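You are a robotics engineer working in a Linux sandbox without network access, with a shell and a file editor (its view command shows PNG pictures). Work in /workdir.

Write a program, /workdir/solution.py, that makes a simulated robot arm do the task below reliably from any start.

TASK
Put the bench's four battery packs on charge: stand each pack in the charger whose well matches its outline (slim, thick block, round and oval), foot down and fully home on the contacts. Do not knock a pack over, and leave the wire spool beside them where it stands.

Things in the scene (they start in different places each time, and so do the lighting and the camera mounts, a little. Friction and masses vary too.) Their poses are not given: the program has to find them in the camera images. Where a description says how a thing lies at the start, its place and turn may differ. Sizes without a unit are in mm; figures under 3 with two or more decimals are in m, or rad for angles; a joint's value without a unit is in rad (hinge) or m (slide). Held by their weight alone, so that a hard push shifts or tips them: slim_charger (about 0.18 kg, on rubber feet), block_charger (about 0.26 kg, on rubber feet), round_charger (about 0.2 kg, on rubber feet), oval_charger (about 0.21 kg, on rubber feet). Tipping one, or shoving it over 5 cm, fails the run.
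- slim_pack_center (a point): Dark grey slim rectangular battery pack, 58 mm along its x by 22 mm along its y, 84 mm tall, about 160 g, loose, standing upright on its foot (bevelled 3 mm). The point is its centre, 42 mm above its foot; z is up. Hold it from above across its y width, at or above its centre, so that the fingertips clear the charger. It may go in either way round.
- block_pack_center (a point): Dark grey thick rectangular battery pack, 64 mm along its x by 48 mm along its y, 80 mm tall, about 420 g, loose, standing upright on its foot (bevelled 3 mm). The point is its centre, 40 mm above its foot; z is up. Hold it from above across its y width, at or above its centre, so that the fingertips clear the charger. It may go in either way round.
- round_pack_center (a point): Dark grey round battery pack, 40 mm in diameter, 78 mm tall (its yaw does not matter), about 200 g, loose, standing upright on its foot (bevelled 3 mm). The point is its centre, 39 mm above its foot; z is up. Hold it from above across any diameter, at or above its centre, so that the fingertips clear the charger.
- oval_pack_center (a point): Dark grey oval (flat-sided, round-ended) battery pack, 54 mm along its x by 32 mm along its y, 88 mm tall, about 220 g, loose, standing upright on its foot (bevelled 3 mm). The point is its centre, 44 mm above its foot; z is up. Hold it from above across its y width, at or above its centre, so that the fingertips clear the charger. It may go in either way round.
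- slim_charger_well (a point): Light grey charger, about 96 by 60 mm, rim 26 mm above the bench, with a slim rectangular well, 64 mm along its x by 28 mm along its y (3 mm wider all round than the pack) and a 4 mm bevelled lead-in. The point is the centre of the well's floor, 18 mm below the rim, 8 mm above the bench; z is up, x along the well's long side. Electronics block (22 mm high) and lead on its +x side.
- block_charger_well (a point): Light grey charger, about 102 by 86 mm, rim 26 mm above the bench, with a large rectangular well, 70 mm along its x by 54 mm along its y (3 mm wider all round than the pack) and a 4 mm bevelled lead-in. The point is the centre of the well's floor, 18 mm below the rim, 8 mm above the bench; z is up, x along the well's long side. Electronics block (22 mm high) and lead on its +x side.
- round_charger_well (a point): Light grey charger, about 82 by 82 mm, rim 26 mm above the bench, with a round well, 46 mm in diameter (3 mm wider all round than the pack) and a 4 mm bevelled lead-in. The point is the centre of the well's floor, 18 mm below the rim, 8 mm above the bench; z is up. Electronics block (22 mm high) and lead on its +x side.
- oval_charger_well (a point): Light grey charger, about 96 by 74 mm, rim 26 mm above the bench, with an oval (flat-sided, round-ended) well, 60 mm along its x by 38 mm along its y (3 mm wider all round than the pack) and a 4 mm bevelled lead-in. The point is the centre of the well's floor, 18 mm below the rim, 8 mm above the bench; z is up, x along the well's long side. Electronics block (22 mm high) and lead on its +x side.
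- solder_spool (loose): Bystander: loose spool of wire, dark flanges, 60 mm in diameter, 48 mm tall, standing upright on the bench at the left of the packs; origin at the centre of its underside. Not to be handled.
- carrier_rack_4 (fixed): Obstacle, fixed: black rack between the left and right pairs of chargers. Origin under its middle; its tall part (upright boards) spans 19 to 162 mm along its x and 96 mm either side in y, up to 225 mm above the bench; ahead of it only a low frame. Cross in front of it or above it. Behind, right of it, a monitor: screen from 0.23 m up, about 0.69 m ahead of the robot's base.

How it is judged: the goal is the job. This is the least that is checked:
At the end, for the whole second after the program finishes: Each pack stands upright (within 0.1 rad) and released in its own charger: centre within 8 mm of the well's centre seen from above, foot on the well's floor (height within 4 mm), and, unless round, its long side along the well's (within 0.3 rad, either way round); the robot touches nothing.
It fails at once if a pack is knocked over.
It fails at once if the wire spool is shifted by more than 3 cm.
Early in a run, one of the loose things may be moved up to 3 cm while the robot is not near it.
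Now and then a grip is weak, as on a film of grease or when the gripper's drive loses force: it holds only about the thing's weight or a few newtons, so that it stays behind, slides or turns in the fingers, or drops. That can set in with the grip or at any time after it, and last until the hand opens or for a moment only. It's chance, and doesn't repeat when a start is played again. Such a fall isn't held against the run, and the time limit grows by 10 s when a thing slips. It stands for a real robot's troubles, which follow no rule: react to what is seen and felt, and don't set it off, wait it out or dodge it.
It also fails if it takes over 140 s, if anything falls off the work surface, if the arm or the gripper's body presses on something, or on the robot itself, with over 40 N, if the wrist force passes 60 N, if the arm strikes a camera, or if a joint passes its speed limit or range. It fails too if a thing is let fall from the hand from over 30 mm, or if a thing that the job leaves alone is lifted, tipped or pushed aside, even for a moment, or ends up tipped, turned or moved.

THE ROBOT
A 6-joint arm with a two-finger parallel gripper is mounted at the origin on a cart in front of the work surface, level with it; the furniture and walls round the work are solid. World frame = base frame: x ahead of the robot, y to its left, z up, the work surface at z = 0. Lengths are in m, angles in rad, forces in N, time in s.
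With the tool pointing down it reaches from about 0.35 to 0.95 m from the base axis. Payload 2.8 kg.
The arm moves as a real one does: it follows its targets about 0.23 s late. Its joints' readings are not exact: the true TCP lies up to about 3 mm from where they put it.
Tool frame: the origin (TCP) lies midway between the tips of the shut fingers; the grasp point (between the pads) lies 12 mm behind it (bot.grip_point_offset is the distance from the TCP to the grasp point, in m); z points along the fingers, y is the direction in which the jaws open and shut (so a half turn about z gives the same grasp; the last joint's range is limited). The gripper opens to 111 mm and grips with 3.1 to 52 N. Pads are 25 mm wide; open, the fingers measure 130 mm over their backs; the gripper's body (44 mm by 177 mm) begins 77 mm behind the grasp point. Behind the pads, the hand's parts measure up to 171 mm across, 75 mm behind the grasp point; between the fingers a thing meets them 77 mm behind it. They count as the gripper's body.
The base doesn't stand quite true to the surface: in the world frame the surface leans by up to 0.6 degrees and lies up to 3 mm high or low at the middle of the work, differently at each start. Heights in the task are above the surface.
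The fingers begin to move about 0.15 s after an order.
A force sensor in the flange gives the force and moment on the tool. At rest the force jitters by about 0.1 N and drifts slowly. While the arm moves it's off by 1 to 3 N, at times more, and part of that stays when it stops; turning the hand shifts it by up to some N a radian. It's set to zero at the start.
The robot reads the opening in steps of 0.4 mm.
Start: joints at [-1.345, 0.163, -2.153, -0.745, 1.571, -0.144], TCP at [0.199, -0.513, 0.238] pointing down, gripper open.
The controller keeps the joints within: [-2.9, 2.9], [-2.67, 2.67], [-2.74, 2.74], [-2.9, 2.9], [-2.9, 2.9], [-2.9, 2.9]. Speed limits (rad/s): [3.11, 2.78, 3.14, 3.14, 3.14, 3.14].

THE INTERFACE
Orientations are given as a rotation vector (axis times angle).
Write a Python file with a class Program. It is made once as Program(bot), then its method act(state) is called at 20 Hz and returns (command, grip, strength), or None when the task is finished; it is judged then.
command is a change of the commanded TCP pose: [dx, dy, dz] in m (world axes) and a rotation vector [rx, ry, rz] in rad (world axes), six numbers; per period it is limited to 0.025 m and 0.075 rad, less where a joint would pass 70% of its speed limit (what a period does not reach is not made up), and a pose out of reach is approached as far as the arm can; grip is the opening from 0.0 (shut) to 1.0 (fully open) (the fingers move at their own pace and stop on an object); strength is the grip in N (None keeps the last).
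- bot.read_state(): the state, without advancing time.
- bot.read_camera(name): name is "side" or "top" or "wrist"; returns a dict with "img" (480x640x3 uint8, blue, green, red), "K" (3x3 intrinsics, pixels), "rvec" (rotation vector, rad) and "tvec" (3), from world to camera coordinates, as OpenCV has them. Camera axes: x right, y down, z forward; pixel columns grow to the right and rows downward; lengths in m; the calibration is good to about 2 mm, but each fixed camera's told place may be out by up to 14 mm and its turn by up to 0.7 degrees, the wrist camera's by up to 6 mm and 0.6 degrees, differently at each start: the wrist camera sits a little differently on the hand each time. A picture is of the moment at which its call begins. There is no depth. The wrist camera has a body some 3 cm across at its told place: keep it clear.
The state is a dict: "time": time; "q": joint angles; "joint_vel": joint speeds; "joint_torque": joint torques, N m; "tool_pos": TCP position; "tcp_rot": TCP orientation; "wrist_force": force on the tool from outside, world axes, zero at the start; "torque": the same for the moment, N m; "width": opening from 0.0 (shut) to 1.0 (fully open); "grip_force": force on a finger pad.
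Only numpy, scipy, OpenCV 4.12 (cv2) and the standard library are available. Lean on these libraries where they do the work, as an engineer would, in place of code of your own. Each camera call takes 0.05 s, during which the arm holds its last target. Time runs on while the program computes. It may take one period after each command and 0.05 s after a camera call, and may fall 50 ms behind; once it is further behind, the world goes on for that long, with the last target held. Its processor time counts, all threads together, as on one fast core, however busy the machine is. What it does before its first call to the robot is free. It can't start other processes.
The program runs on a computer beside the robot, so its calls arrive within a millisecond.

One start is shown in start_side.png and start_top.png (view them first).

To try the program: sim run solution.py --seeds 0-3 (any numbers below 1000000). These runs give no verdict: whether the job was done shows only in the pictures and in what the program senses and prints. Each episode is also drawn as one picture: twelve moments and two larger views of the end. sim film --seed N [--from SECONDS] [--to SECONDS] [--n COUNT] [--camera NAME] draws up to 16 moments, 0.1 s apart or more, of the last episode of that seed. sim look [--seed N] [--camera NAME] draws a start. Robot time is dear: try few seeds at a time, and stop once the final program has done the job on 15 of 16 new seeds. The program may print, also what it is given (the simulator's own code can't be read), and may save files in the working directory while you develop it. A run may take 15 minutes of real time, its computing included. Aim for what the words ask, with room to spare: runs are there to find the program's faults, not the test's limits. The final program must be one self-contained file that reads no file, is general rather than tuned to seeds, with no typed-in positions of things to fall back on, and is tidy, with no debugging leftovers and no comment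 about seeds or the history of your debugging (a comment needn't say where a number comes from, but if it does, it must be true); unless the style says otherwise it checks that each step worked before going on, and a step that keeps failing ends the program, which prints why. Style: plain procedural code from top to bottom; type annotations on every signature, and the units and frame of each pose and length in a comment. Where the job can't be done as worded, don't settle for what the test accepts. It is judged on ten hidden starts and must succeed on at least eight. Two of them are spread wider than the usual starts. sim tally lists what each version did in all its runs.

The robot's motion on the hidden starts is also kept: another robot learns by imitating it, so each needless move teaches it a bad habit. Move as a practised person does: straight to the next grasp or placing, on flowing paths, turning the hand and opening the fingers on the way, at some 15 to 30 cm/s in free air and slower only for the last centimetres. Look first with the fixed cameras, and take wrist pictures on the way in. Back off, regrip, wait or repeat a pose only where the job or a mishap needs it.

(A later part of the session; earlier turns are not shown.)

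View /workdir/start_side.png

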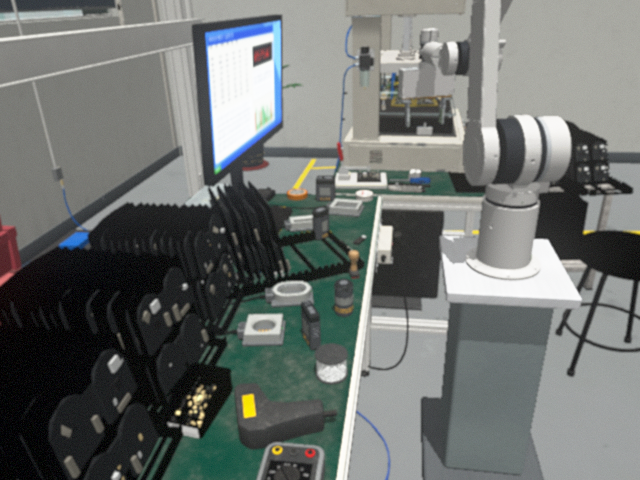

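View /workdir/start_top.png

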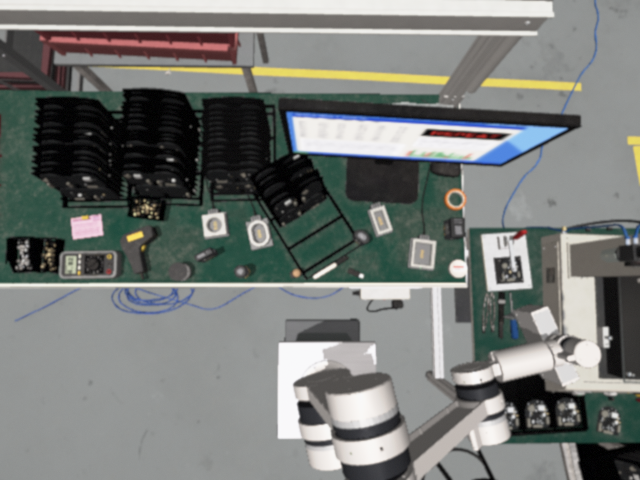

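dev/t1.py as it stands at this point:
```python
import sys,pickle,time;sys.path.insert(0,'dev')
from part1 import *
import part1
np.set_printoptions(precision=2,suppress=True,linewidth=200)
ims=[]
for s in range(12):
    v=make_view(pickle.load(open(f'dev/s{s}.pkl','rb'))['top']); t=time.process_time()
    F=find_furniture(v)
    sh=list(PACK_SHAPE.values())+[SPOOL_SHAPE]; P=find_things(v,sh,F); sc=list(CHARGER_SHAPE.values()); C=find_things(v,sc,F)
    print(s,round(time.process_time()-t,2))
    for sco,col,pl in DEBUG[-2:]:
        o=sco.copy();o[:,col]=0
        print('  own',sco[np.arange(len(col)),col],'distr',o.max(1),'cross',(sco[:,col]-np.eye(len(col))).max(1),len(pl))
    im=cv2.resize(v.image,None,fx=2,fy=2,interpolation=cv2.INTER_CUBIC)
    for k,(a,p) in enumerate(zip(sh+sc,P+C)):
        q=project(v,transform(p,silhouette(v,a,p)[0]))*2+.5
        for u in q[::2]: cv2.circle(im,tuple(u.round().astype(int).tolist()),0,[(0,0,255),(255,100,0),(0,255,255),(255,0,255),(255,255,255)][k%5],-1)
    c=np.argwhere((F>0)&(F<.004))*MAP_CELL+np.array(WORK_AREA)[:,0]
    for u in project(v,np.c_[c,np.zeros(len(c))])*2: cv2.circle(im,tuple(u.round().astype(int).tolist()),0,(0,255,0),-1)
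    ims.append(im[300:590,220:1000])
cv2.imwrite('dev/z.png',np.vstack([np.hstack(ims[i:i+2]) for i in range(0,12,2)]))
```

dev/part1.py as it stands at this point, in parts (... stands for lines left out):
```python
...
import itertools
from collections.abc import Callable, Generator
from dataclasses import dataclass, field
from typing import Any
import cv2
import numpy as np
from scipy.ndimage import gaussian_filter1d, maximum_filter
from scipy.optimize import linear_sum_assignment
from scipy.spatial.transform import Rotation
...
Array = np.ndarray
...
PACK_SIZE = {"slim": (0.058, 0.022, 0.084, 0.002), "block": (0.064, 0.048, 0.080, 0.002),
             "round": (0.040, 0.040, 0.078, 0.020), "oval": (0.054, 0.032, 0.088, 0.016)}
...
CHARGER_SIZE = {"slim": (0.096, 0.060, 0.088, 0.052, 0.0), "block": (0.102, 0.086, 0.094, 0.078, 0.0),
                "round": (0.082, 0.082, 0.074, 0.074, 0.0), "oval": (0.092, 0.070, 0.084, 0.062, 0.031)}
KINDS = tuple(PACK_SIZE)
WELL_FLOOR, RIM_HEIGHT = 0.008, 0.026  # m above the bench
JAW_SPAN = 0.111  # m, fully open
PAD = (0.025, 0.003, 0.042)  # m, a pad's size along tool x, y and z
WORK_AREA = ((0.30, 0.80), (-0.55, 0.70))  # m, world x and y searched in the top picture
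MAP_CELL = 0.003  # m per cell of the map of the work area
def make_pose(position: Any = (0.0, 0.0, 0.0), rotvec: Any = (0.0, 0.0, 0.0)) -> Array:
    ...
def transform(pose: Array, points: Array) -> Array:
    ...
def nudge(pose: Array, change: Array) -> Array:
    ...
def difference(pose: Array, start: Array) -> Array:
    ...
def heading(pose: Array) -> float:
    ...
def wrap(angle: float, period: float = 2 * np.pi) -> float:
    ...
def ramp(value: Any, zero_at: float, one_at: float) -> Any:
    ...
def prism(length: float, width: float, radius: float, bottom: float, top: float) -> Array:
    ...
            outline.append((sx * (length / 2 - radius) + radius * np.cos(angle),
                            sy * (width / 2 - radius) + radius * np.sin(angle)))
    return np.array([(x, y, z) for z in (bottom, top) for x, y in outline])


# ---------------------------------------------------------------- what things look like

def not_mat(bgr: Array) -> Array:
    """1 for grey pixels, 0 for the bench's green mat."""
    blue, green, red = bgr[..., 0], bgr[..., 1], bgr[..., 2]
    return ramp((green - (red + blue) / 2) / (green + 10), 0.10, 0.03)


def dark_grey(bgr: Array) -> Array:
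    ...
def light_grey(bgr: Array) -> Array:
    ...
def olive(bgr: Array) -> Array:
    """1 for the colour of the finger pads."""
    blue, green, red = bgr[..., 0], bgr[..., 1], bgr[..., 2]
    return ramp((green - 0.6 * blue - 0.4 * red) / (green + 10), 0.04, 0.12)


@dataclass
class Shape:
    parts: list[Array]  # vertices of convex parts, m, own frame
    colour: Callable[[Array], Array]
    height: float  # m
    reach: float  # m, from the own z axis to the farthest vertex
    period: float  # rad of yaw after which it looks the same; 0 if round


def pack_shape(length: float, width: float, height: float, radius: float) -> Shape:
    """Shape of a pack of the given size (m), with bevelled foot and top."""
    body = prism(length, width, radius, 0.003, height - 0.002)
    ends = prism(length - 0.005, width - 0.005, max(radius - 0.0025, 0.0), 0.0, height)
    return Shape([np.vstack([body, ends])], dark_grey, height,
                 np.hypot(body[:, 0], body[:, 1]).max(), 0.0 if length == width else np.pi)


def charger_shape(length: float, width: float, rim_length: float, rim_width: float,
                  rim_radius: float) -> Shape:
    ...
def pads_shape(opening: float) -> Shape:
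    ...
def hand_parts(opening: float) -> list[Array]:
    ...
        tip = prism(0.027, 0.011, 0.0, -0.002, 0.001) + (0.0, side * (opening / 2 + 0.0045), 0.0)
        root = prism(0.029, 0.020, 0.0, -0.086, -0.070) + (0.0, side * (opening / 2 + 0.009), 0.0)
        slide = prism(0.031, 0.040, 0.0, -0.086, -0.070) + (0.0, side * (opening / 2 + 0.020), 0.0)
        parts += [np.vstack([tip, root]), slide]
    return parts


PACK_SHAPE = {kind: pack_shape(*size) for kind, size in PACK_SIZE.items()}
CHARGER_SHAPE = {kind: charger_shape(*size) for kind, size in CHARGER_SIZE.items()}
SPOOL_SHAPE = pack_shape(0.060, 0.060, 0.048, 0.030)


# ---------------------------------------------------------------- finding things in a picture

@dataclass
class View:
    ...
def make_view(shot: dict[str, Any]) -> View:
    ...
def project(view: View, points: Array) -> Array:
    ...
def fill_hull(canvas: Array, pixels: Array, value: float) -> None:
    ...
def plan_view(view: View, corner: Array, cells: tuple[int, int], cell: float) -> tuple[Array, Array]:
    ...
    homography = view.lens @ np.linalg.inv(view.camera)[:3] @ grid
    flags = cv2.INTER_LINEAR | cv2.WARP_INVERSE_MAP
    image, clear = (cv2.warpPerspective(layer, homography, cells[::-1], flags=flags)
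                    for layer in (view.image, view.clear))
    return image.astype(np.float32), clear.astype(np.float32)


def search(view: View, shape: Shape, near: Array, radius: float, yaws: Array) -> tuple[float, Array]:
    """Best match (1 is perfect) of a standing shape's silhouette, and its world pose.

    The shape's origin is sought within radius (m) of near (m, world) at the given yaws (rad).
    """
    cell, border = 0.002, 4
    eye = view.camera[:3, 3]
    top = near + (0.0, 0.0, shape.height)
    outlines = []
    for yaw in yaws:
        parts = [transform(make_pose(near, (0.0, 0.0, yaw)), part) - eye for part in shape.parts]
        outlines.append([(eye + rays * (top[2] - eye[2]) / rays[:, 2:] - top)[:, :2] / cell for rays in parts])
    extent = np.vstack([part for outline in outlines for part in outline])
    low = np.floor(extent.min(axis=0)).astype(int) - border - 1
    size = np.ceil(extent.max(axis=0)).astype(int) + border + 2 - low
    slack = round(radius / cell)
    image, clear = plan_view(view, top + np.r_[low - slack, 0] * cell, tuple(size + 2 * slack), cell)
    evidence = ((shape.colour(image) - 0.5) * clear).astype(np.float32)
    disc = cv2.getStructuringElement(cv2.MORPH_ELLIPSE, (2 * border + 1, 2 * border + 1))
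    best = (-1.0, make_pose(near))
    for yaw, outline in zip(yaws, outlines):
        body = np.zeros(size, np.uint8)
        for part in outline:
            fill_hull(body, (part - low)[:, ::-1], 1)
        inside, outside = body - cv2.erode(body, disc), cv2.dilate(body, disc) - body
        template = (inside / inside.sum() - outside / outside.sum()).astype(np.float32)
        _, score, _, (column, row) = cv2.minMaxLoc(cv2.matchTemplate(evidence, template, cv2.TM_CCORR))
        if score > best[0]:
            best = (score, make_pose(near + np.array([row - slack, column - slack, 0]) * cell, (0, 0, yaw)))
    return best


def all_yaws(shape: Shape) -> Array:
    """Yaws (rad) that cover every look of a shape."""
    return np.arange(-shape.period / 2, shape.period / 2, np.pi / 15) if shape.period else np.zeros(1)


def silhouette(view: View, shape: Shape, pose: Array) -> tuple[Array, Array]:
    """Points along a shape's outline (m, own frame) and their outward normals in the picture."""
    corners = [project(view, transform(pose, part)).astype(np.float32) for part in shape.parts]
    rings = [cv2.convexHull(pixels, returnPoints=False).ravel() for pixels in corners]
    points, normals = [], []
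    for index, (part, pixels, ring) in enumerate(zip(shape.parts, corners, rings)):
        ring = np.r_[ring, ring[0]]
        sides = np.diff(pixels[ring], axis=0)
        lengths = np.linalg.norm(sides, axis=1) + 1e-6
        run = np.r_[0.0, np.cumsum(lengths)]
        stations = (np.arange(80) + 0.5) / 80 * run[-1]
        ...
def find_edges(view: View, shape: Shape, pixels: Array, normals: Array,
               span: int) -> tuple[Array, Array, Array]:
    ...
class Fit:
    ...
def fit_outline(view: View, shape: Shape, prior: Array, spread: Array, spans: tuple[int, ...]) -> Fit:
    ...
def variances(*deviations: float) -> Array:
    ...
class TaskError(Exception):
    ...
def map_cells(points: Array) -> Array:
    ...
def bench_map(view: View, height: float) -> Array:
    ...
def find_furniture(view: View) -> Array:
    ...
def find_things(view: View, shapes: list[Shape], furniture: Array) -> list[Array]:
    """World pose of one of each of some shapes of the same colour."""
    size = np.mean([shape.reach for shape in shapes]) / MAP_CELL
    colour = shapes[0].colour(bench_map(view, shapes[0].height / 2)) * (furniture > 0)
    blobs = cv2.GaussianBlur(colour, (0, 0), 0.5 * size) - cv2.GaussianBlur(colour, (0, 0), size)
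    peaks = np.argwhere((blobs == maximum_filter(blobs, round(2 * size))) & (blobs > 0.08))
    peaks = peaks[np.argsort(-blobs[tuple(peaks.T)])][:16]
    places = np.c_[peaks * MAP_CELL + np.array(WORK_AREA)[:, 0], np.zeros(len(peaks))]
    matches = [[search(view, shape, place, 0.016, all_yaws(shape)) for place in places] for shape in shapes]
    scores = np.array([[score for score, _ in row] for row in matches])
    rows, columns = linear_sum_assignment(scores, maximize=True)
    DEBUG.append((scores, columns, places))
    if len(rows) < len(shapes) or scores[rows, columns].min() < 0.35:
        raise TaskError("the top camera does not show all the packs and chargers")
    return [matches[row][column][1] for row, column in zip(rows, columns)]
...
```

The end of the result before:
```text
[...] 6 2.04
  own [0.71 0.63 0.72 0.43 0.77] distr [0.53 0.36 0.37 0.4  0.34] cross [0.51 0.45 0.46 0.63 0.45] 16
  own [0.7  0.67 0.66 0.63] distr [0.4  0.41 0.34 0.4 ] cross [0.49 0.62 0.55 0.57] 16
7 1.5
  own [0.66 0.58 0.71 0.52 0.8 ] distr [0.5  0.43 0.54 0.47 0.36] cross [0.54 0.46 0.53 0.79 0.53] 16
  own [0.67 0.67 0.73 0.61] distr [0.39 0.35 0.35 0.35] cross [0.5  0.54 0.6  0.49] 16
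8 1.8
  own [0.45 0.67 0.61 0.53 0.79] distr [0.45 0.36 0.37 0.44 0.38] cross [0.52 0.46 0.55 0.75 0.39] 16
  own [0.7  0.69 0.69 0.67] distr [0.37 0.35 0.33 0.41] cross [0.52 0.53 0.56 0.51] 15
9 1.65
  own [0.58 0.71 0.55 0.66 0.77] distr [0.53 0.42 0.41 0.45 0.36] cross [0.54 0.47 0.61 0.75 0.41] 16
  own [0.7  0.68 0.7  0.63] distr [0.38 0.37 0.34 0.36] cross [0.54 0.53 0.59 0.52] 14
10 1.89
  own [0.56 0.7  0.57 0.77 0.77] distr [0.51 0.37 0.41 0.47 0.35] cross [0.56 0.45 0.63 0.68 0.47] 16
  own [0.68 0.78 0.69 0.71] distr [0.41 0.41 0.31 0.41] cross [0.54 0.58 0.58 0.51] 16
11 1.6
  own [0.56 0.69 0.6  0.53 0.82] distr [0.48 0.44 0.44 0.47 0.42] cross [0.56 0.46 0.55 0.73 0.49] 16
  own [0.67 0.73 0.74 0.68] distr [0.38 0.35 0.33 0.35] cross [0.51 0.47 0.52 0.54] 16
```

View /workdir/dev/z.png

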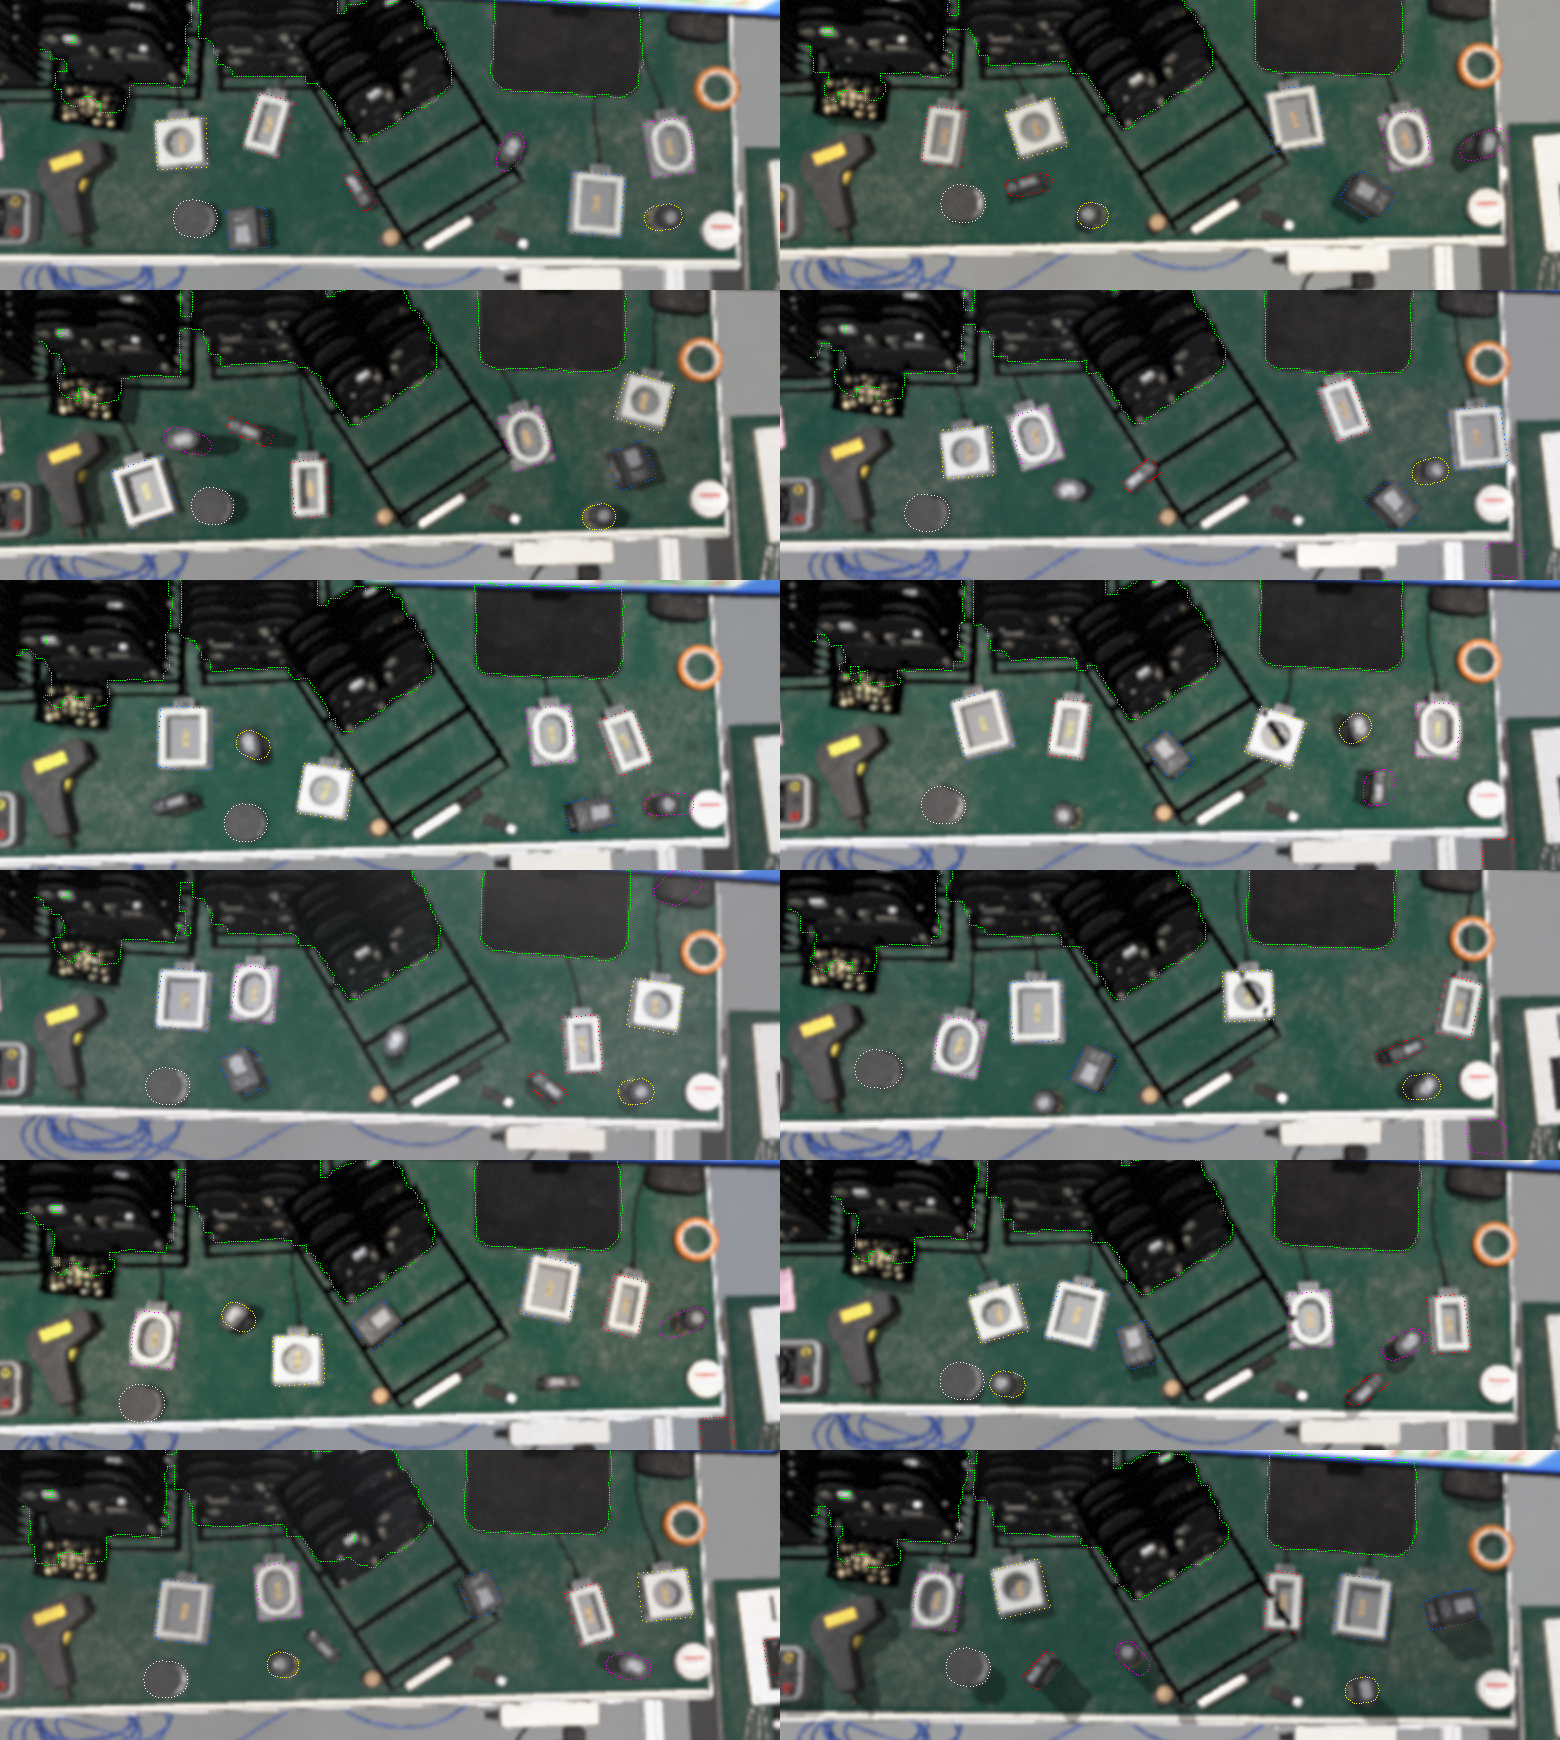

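```bash
cd /workdir; python3 - <<'E'
s=open('dev/part1.py').read()
a=s.index('def not_mat'); b=s.index('def olive')
s=s[:a]+'''def greenness(bgr: Array) -> Array:
    blue, green, red = bgr[..., 0], bgr[..., 1], bgr[..., 2]
    return (green - (red + blue) / 2) / (green + 10)


def not_mat(bgr: Array, mat: Any = 0.12) -> Array:
    """1 for grey pixels, 0 for those as green as the mat."""
    return ramp(greenness(bgr) / mat, 0.95, 0.2)


def dark_grey(bgr: Array, mat: Any = 0.12) -> Array:
    return not_mat(bgr, mat) * ramp(bgr[..., 1], 175, 130) * ramp(bgr[..., 1], 8, 18)


def light_grey(bgr: Array, mat: Any = 0.12) -> Array:
    return not_mat(bgr, mat) * ramp(bgr[..., 1], 35, 75)


def local_mat(image: Array, cell: float) -> Array:
    """Greenness of the mat around each cell (m) of a plan view."""
    green = greenness(image)
    is_mat = cv2.erode((green > 0.08).astype(np.float32), np.ones((3, 3), np.uint8))
    total, share = (cv2.blur(layer, (round(0.04 / cell),) * 2) for layer in (green * is_mat, is_mat))
    return (total + 0.002) / (share + 0.01)


'''+s[b:]
s=s.replace('''    colour: Callable[[Array], Array]
''','''    colour: Callable[..., Array]
''').replace('''0 if round
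''','''0 if round
    label: Array | None = None  # vertices of the light patch on its top, m, own frame
''')
s=s.replace('''KINDS =''','''# Length, width and corner radius of the light markings on a pack's top, m.
LABEL_SIZE = {"slim": (0.044, 0.010, 0.0), "block": (0.048, 0.022, 0.0),
              "round": (0.018, 0.018, 0.009), "oval": (0.030, 0.018, 0.009)}
KINDS =''')
s=s.replace('''height: float, radius: float) -> Shape:''','''height: float, radius: float,
               label: tuple[float, float, float]) -> Shape:''').replace('''0.0 if length == width else np.pi)''','''0.0 if length == width else np.pi,
                 prism(*label, height, height))''')
s=s.replace("pack_shape(*size) for","pack_shape(*size, LABEL_SIZE[kind]) for")
s=s.replace("SPOOL_SHAPE = pack_shape(0.060, 0.060, 0.048, 0.030)","SPOOL_SHAPE = Shape([prism(0.060, 0.060, 0.030, 0.0, 0.048)], dark_grey, 0.048, 0.030, 0.0)")
a=s.index('def search'); b=s.index('def all_yaws')
s=s[:a]+'''def search(view: View, shape: Shape, near: Array, radius: float, yaws: Array) -> tuple[float, Array]:
    """Best match (about 1 if clean) of a standing shape's silhouette and label, and its world pose.

    The shape's origin is sought within radius (m) of near (m, world) at the given yaws (rad).
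    """
    cell, border = 0.002, 4
    eye = view.camera[:3, 3]
    top = near + (0.0, 0.0, shape.height)
    turns = Rotation.from_euler("z", yaws[:, None]).as_matrix().transpose(0, 2, 1)

    def on_grid(vertices: Array) -> Array:
        rays = vertices @ turns + near - eye
        return (eye + rays * (top[2] - eye[2]) / rays[..., 2:] - top)[..., :2] / cell

    outlines = [on_grid(part) for part in shape.parts]
    extent = np.hstack(outlines).reshape(-1, 2)
    low = np.floor(extent.min(axis=0)).astype(int) - border - 1
    size = np.ceil(extent.max(axis=0)).astype(int) + border + 2 - low
    slack = round(radius / cell)
    image, clear = plan_view(view, top + np.r_[low - slack, 0] * cell, tuple(size + 2 * slack), cell)
    coverage = shape.colour(image, local_mat(image, cell))
    evidence = np.dstack([(coverage - 0.5) * clear, 0.4 * np.log(image[..., 1] + 20)]).astype(np.float32)
    disc = cv2.getStructuringElement(cv2.MORPH_ELLIPSE, (2 * border + 1, 2 * border + 1))
    labels = None if shape.label is None else on_grid(shape.label)
    best = (-1.0, near, 0.0)
    for index, yaw in enumerate(yaws):
        body, label = np.zeros((2, *size), np.uint8)
        template = np.zeros((*size, 2), np.float32)
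        for outline in outlines:
            fill_hull(body, (outline[index] - low)[:, ::-1], 1)
        if labels is not None:
            fill_hull(label, (labels[index] - low)[:, ::-1], 1)
            surround = (cv2.dilate(label, disc) - label) * body
            template[..., 1] = label / label.sum() - surround / surround.sum()
        inside, outside = (body - cv2.erode(body, disc)) * (1 - label), cv2.dilate(body, disc) - body
        template[..., 0] = inside / inside.sum() - outside / outside.sum()
        _, score, _, (column, row) = cv2.minMaxLoc(cv2.matchTemplate(evidence, template, cv2.TM_CCORR))
        if score > best[0]:
            best = (score, near + np.array([row - slack, column - slack, 0]) * cell, yaw)
    return best[0], make_pose(best[1], (0.0, 0.0, best[2]))


'''+s[b:]
a=s.index('    size = np.mean([shape.reach'); b=s.index('    scores = np.array([[score')
s=s[:a]+'''    size = min(shape.reach for shape in shapes) / MAP_CELL
    image = bench_map(view, shapes[0].height / 2)
    mat = (greenness(image) > 0.08).astype(np.float32)
    colour = shapes[0].colour(image, local_mat(image, MAP_CELL)) * (1 - mat * (furniture == 0))
    blobs = cv2.GaussianBlur(colour, (0, 0), 0.7 * size) - cv2.GaussianBlur(colour, (0, 0), 1.6 * size)
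    blobs *= (furniture > 0.015) & (cv2.GaussianBlur(mat, (0, 0), 2 * size) > 0.3)
    peaks = np.argwhere((blobs == maximum_filter(blobs, round(3 * size))) & (blobs > 0.1))
    peaks = peaks[np.argsort(-blobs[tuple(peaks.T)])][:2 * len(shapes) + 2]
    places = np.c_[peaks * MAP_CELL + np.array(WORK_AREA)[:, 0], np.zeros(len(peaks))]
    matches = [[search(view, shape, place, 0.016, all_yaws(shape)) for place in places] for shape in shapes]
'''+s[b:]
s=s.replace(" * (1 - mat * (furniture == 0))","")
s=s.replace("np.pi / 15) if","np.pi / 12) if")
open('dev/part1.py','w').write(s)
E
sed -i "s/,len(pl))/,len(pl),col)/" dev/t1.py; OMP_NUM_THREADS=1 python3 dev/t1.py
```

View /workdir/dev/z.png

```text
0 1.5
  own [0.76 0.86 0.86 0.82 0.8 ] distr [0.55 0.45 0.63 0.63 0.36] cross [0.59 0.45 0.69 0.59 0.49] 12 [3 6 0 4 1]
  own [0.64 0.59 0.63 0.49] distr [0.36 0.25 0.24 0.34] cross [0.45 0.53 0.48 0.5 ] 10 [1 4 2 8]
1 1.53
  own [0.87 0.84 0.89 0.74 0.77] distr [0.67 0.52 0.44 0.56 0.36] cross [0.55 0.5  0.65 0.66 0.5 ] 12 [2 5 1 3 0]
  own [0.58 0.58 0.64 0.54] distr [0.31 0.36 0.23 0.26] cross [0.49 0.6  0.48 0.5 ] 10 [6 0 2 5]
2 1.66
  own [0.83 0.81 0.88 0.88 0.79] distr [0.57 0.44 0.54 0.61 0.33] cross [0.68 0.47 0.71 0.67 0.45] 12 [8 2 0 4 1]
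  own [0.68 0.63 0.63 0.53] distr [0.21 0.25 0.23 0.23] cross [0.44 0.59 0.5  0.51] 10 [7 6 3 1]
3 1.65
  own [0.82 0.77 0.85 0.96 0.77] distr [0.51 0.44 0.41 0.51 0.36] cross [0.61 0.44 0.74 0.66 0.45] 12 [5 8 2 9 0]
  own [0.56 0.38 0.58 0.37] distr [0.29 0.25 0.23 0.26] cross [0.45 0.54 0.37 0.54] 10 [2 7 1 6]
4 1.65
  own [0.82 0.8  0.83 0.89 0.8 ] distr [0.52 0.41 0.42 0.54 0.33] cross [0.67 0.46 0.76 0.64 0.39] 12 [8 1 2 4 0]
  own [0.38 0.7  0.66 0.58] distr [0.31 0.25 0.24 0.26] cross [0.5  0.6  0.51 0.48] 10 [9 0 8 2]
5 1.54
  own [0.79 0.84 0.84 0.86 0.69] distr [0.65 0.53 0.42 0.58 0.36] cross [0.55 0.45 0.74 0.67 0.46] 12 [2 4 8 7 0]
  own [0.6  0.68 0.6  0.58] distr [0.32 0.25 0.23 0.26] cross [0.45 0.58 0.5  0.53] 10 [7 0 2 9]
Traceback (most recent call last):
  File "/workdir/dev/t1.py", line 9, in <module>
    sh=list(PACK_SHAPE.values())+[SPOOL_SHAPE]; P=find_things(v,sh,F); sc=list(CHARGER_SHAPE.values()); C=find_things(v,sc,F)
                                                                                                          ~~~~~~~~~~~^^^^^^^^
  File "/workdir/dev/part1.py", line 383, in find_things
    raise TaskError("the top camera does not show all the packs and chargers")
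part1.TaskError: the top camera does not show all the packs and chargers
```

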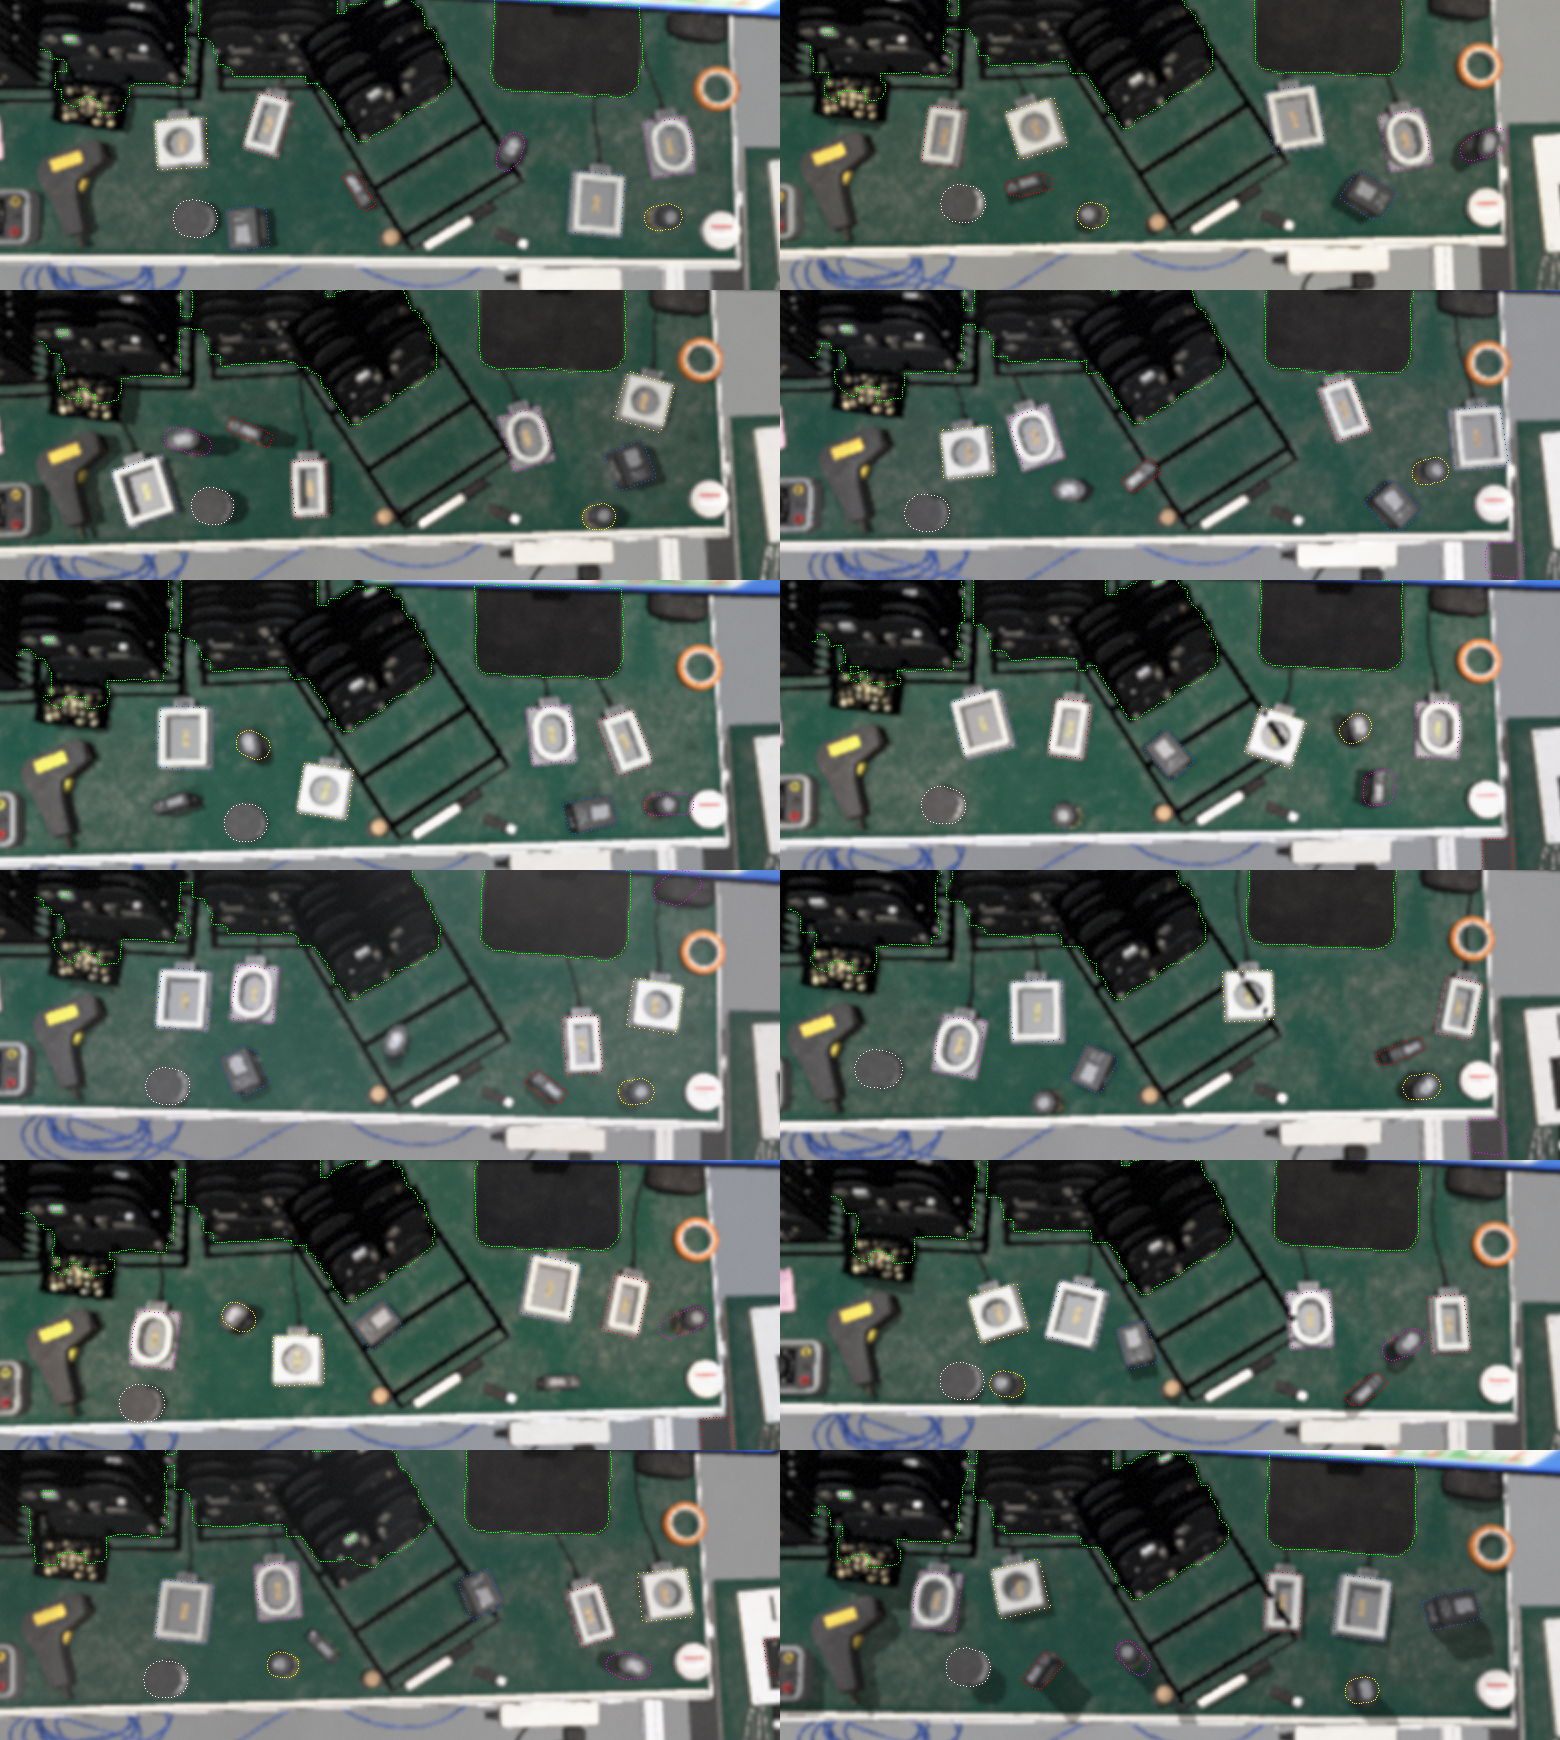

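```bash
cd /workdir; python3 - <<'E'
s=open('dev/part1.py').read()
s=s.replace("return not_mat(bgr, mat) * ramp(bgr[..., 1], 35, 75)","return not_mat(bgr, mat / 2) * ramp(bgr[..., 1], 35, 75)")
s=s.replace("def light_grey(bgr: Array, mat: Any = 0.12)","def light_grey(bgr: Array, mat: Any = 0.2)")
s=s.replace("size = min(shape.reach for shape in shapes) / MAP_CELL","size = np.sqrt(0.02 * min(shape.reach for shape in shapes)) / MAP_CELL")
s=s.replace("search(view, shape, place, 0.016, all_yaws","search(view, shape, place, 2 * size * MAP_CELL - 0.024 if 0 else 0.6 * size * MAP_CELL + 0.006, all_yaws").replace("2 * size * MAP_CELL - 0.024 if 0 else ","")
s=s.replace("[:2 * len(shapes) + 2]","[:2 * len(shapes)]")
open('dev/part1.py','w').write(s)
E
OMP_NUM_THREADS=1 python3 dev/t1.py
```

View /workdir/dev/z.png

```text
0 1.68
  own [0.76 0.86 0.86 0.82 0.8 ] distr [0.51 0.46 0.41 0.51 0.36] cross [0.59 0.45 0.69 0.59 0.49] 10 [3 6 0 4 1]
  own [0.73 0.66 0.63 0.62] distr [0.4  0.34 0.32 0.34] cross [0.49 0.43 0.56 0.51] 8 [1 3 0 2]
1 1.66
  own [0.87 0.84 0.89 0.74 0.77] distr [0.52 0.43 0.44 0.54 0.36] cross [0.55 0.5  0.65 0.66 0.5 ] 10 [2 5 1 3 0]
  own [0.61 0.57 0.71 0.69] distr [0.28 0.26 0.23 0.26] cross [0.52 0.49 0.54 0.51] 8 [3 1 0 2]
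2 1.65
  own [0.83 0.81 0.88 0.88 0.79] distr [0.5  0.45 0.4  0.5  0.35] cross [0.68 0.47 0.71 0.67 0.45] 10 [8 2 0 4 1]
  own [0.75 0.73 0.75 0.68] distr [0.43 0.43 0.42 0.45] cross [0.54 0.52 0.59 0.51] 8 [2 3 1 0]
3 1.66
  own [0.82 0.8  0.85 0.96 0.77] distr [0.51 0.44 0.41 0.51 0.35] cross [0.6  0.44 0.75 0.66 0.45] 10 [5 8 2 9 0]
  own [0.71 0.5  0.63 0.65] distr [0.41 0.38 0.35 0.38] cross [0.51 0.49 0.51 0.5 ] 8 [0 3 1 2]
4 1.58
  own [0.82 0.8  0.83 0.89 0.8 ] distr [0.52 0.42 0.42 0.54 0.34] cross [0.67 0.46 0.76 0.64 0.4 ] 10 [8 1 2 4 0]
  own [0.7  0.7  0.74 0.73] distr [0.3  0.26 0.25 0.28] cross [0.53 0.52 0.65 0.52] 8 [3 0 2 1]
5 1.31
  own [0.79 0.84 0.84 0.86 0.69] distr [0.65 0.53 0.41 0.58 0.38] cross [0.55 0.45 0.74 0.67 0.47] 10 [2 4 8 7 0]
  own [0.66 0.76 0.68 0.71] distr [0.36 0.26 0.29 0.39] cross [0.51 0.52 0.64 0.52] 8 [2 1 0 3]
6 1.38
  own [0.84 0.84 0.84 0.51 0.7 ] distr [0.47 0.48 0.38 0.49 0.34] cross [0.51 0.51 0.52 0.65 0.48] 10 [5 1 2 6 0]
  own [0.71 0.73 0.62 0.67] distr [0.3  0.27 0.25 0.28] cross [0.51 0.49 0.65 0.55] 8 [3 1 0 2]
7 1.39
  own [0.78 0.86 0.89 0.92 0.74] distr [0.51 0.43 0.47 0.52 0.37] cross [0.64 0.43 0.83 0.69 0.51] 10 [8 2 9 4 0]
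  own [0.71 0.76 0.76 0.69] distr [0.36 0.26 0.27 0.3 ] cross [0.53 0.53 0.61 0.52] 8 [3 1 0 2]
8 1.48
  own [0.81 0.77 0.84 0.92 0.75] distr [0.52 0.42 0.41 0.5  0.34] cross [0.58 0.52 0.69 0.65 0.45] 10 [9 5 1 3 0]
  own [0.73 0.76 0.77 0.6 ] distr [0.41 0.3  0.28 0.38] cross [0.55 0.57 0.62 0.53] 8 [3 0 2 1]
9 1.31
  own [0.77 0.83 0.92 0.82 0.7 ] distr [0.49 0.42 0.42 0.52 0.33] cross [0.62 0.47 0.7  0.62 0.37] 10 [7 1 6 5 0]
  own [0.73 0.76 0.7  0.66] distr [0.45 0.46 0.44 0.46] cross [0.5  0.48 0.6  0.54] 8 [3 2 1 0]
10 1.45
  own [0.85 0.75 0.89 0.91 0.75] distr [0.52 0.44 0.63 0.57 0.34] cross [0.68 0.44 0.72 0.63 0.44] 10 [8 4 1 5 0]
  own [0.74 0.58 0.62 0.7 ] distr [0.38 0.26 0.29 0.37] cross [0.49 0.46 0.51 0.5 ] 8 [2 1 4 0]
11 1.27
  own [0.86 0.82 0.88 0.93 0.78] distr [0.53 0.43 0.41 0.51 0.35] cross [0.65 0.46 0.72 0.64 0.49] 10 [0 3 4 2 1]
  own [0.7  0.6  0.74 0.66] distr [0.31 0.28 0.27 0.29] cross [0.52 0.51 0.5  0.51] 8 [3 1 0 2]
```

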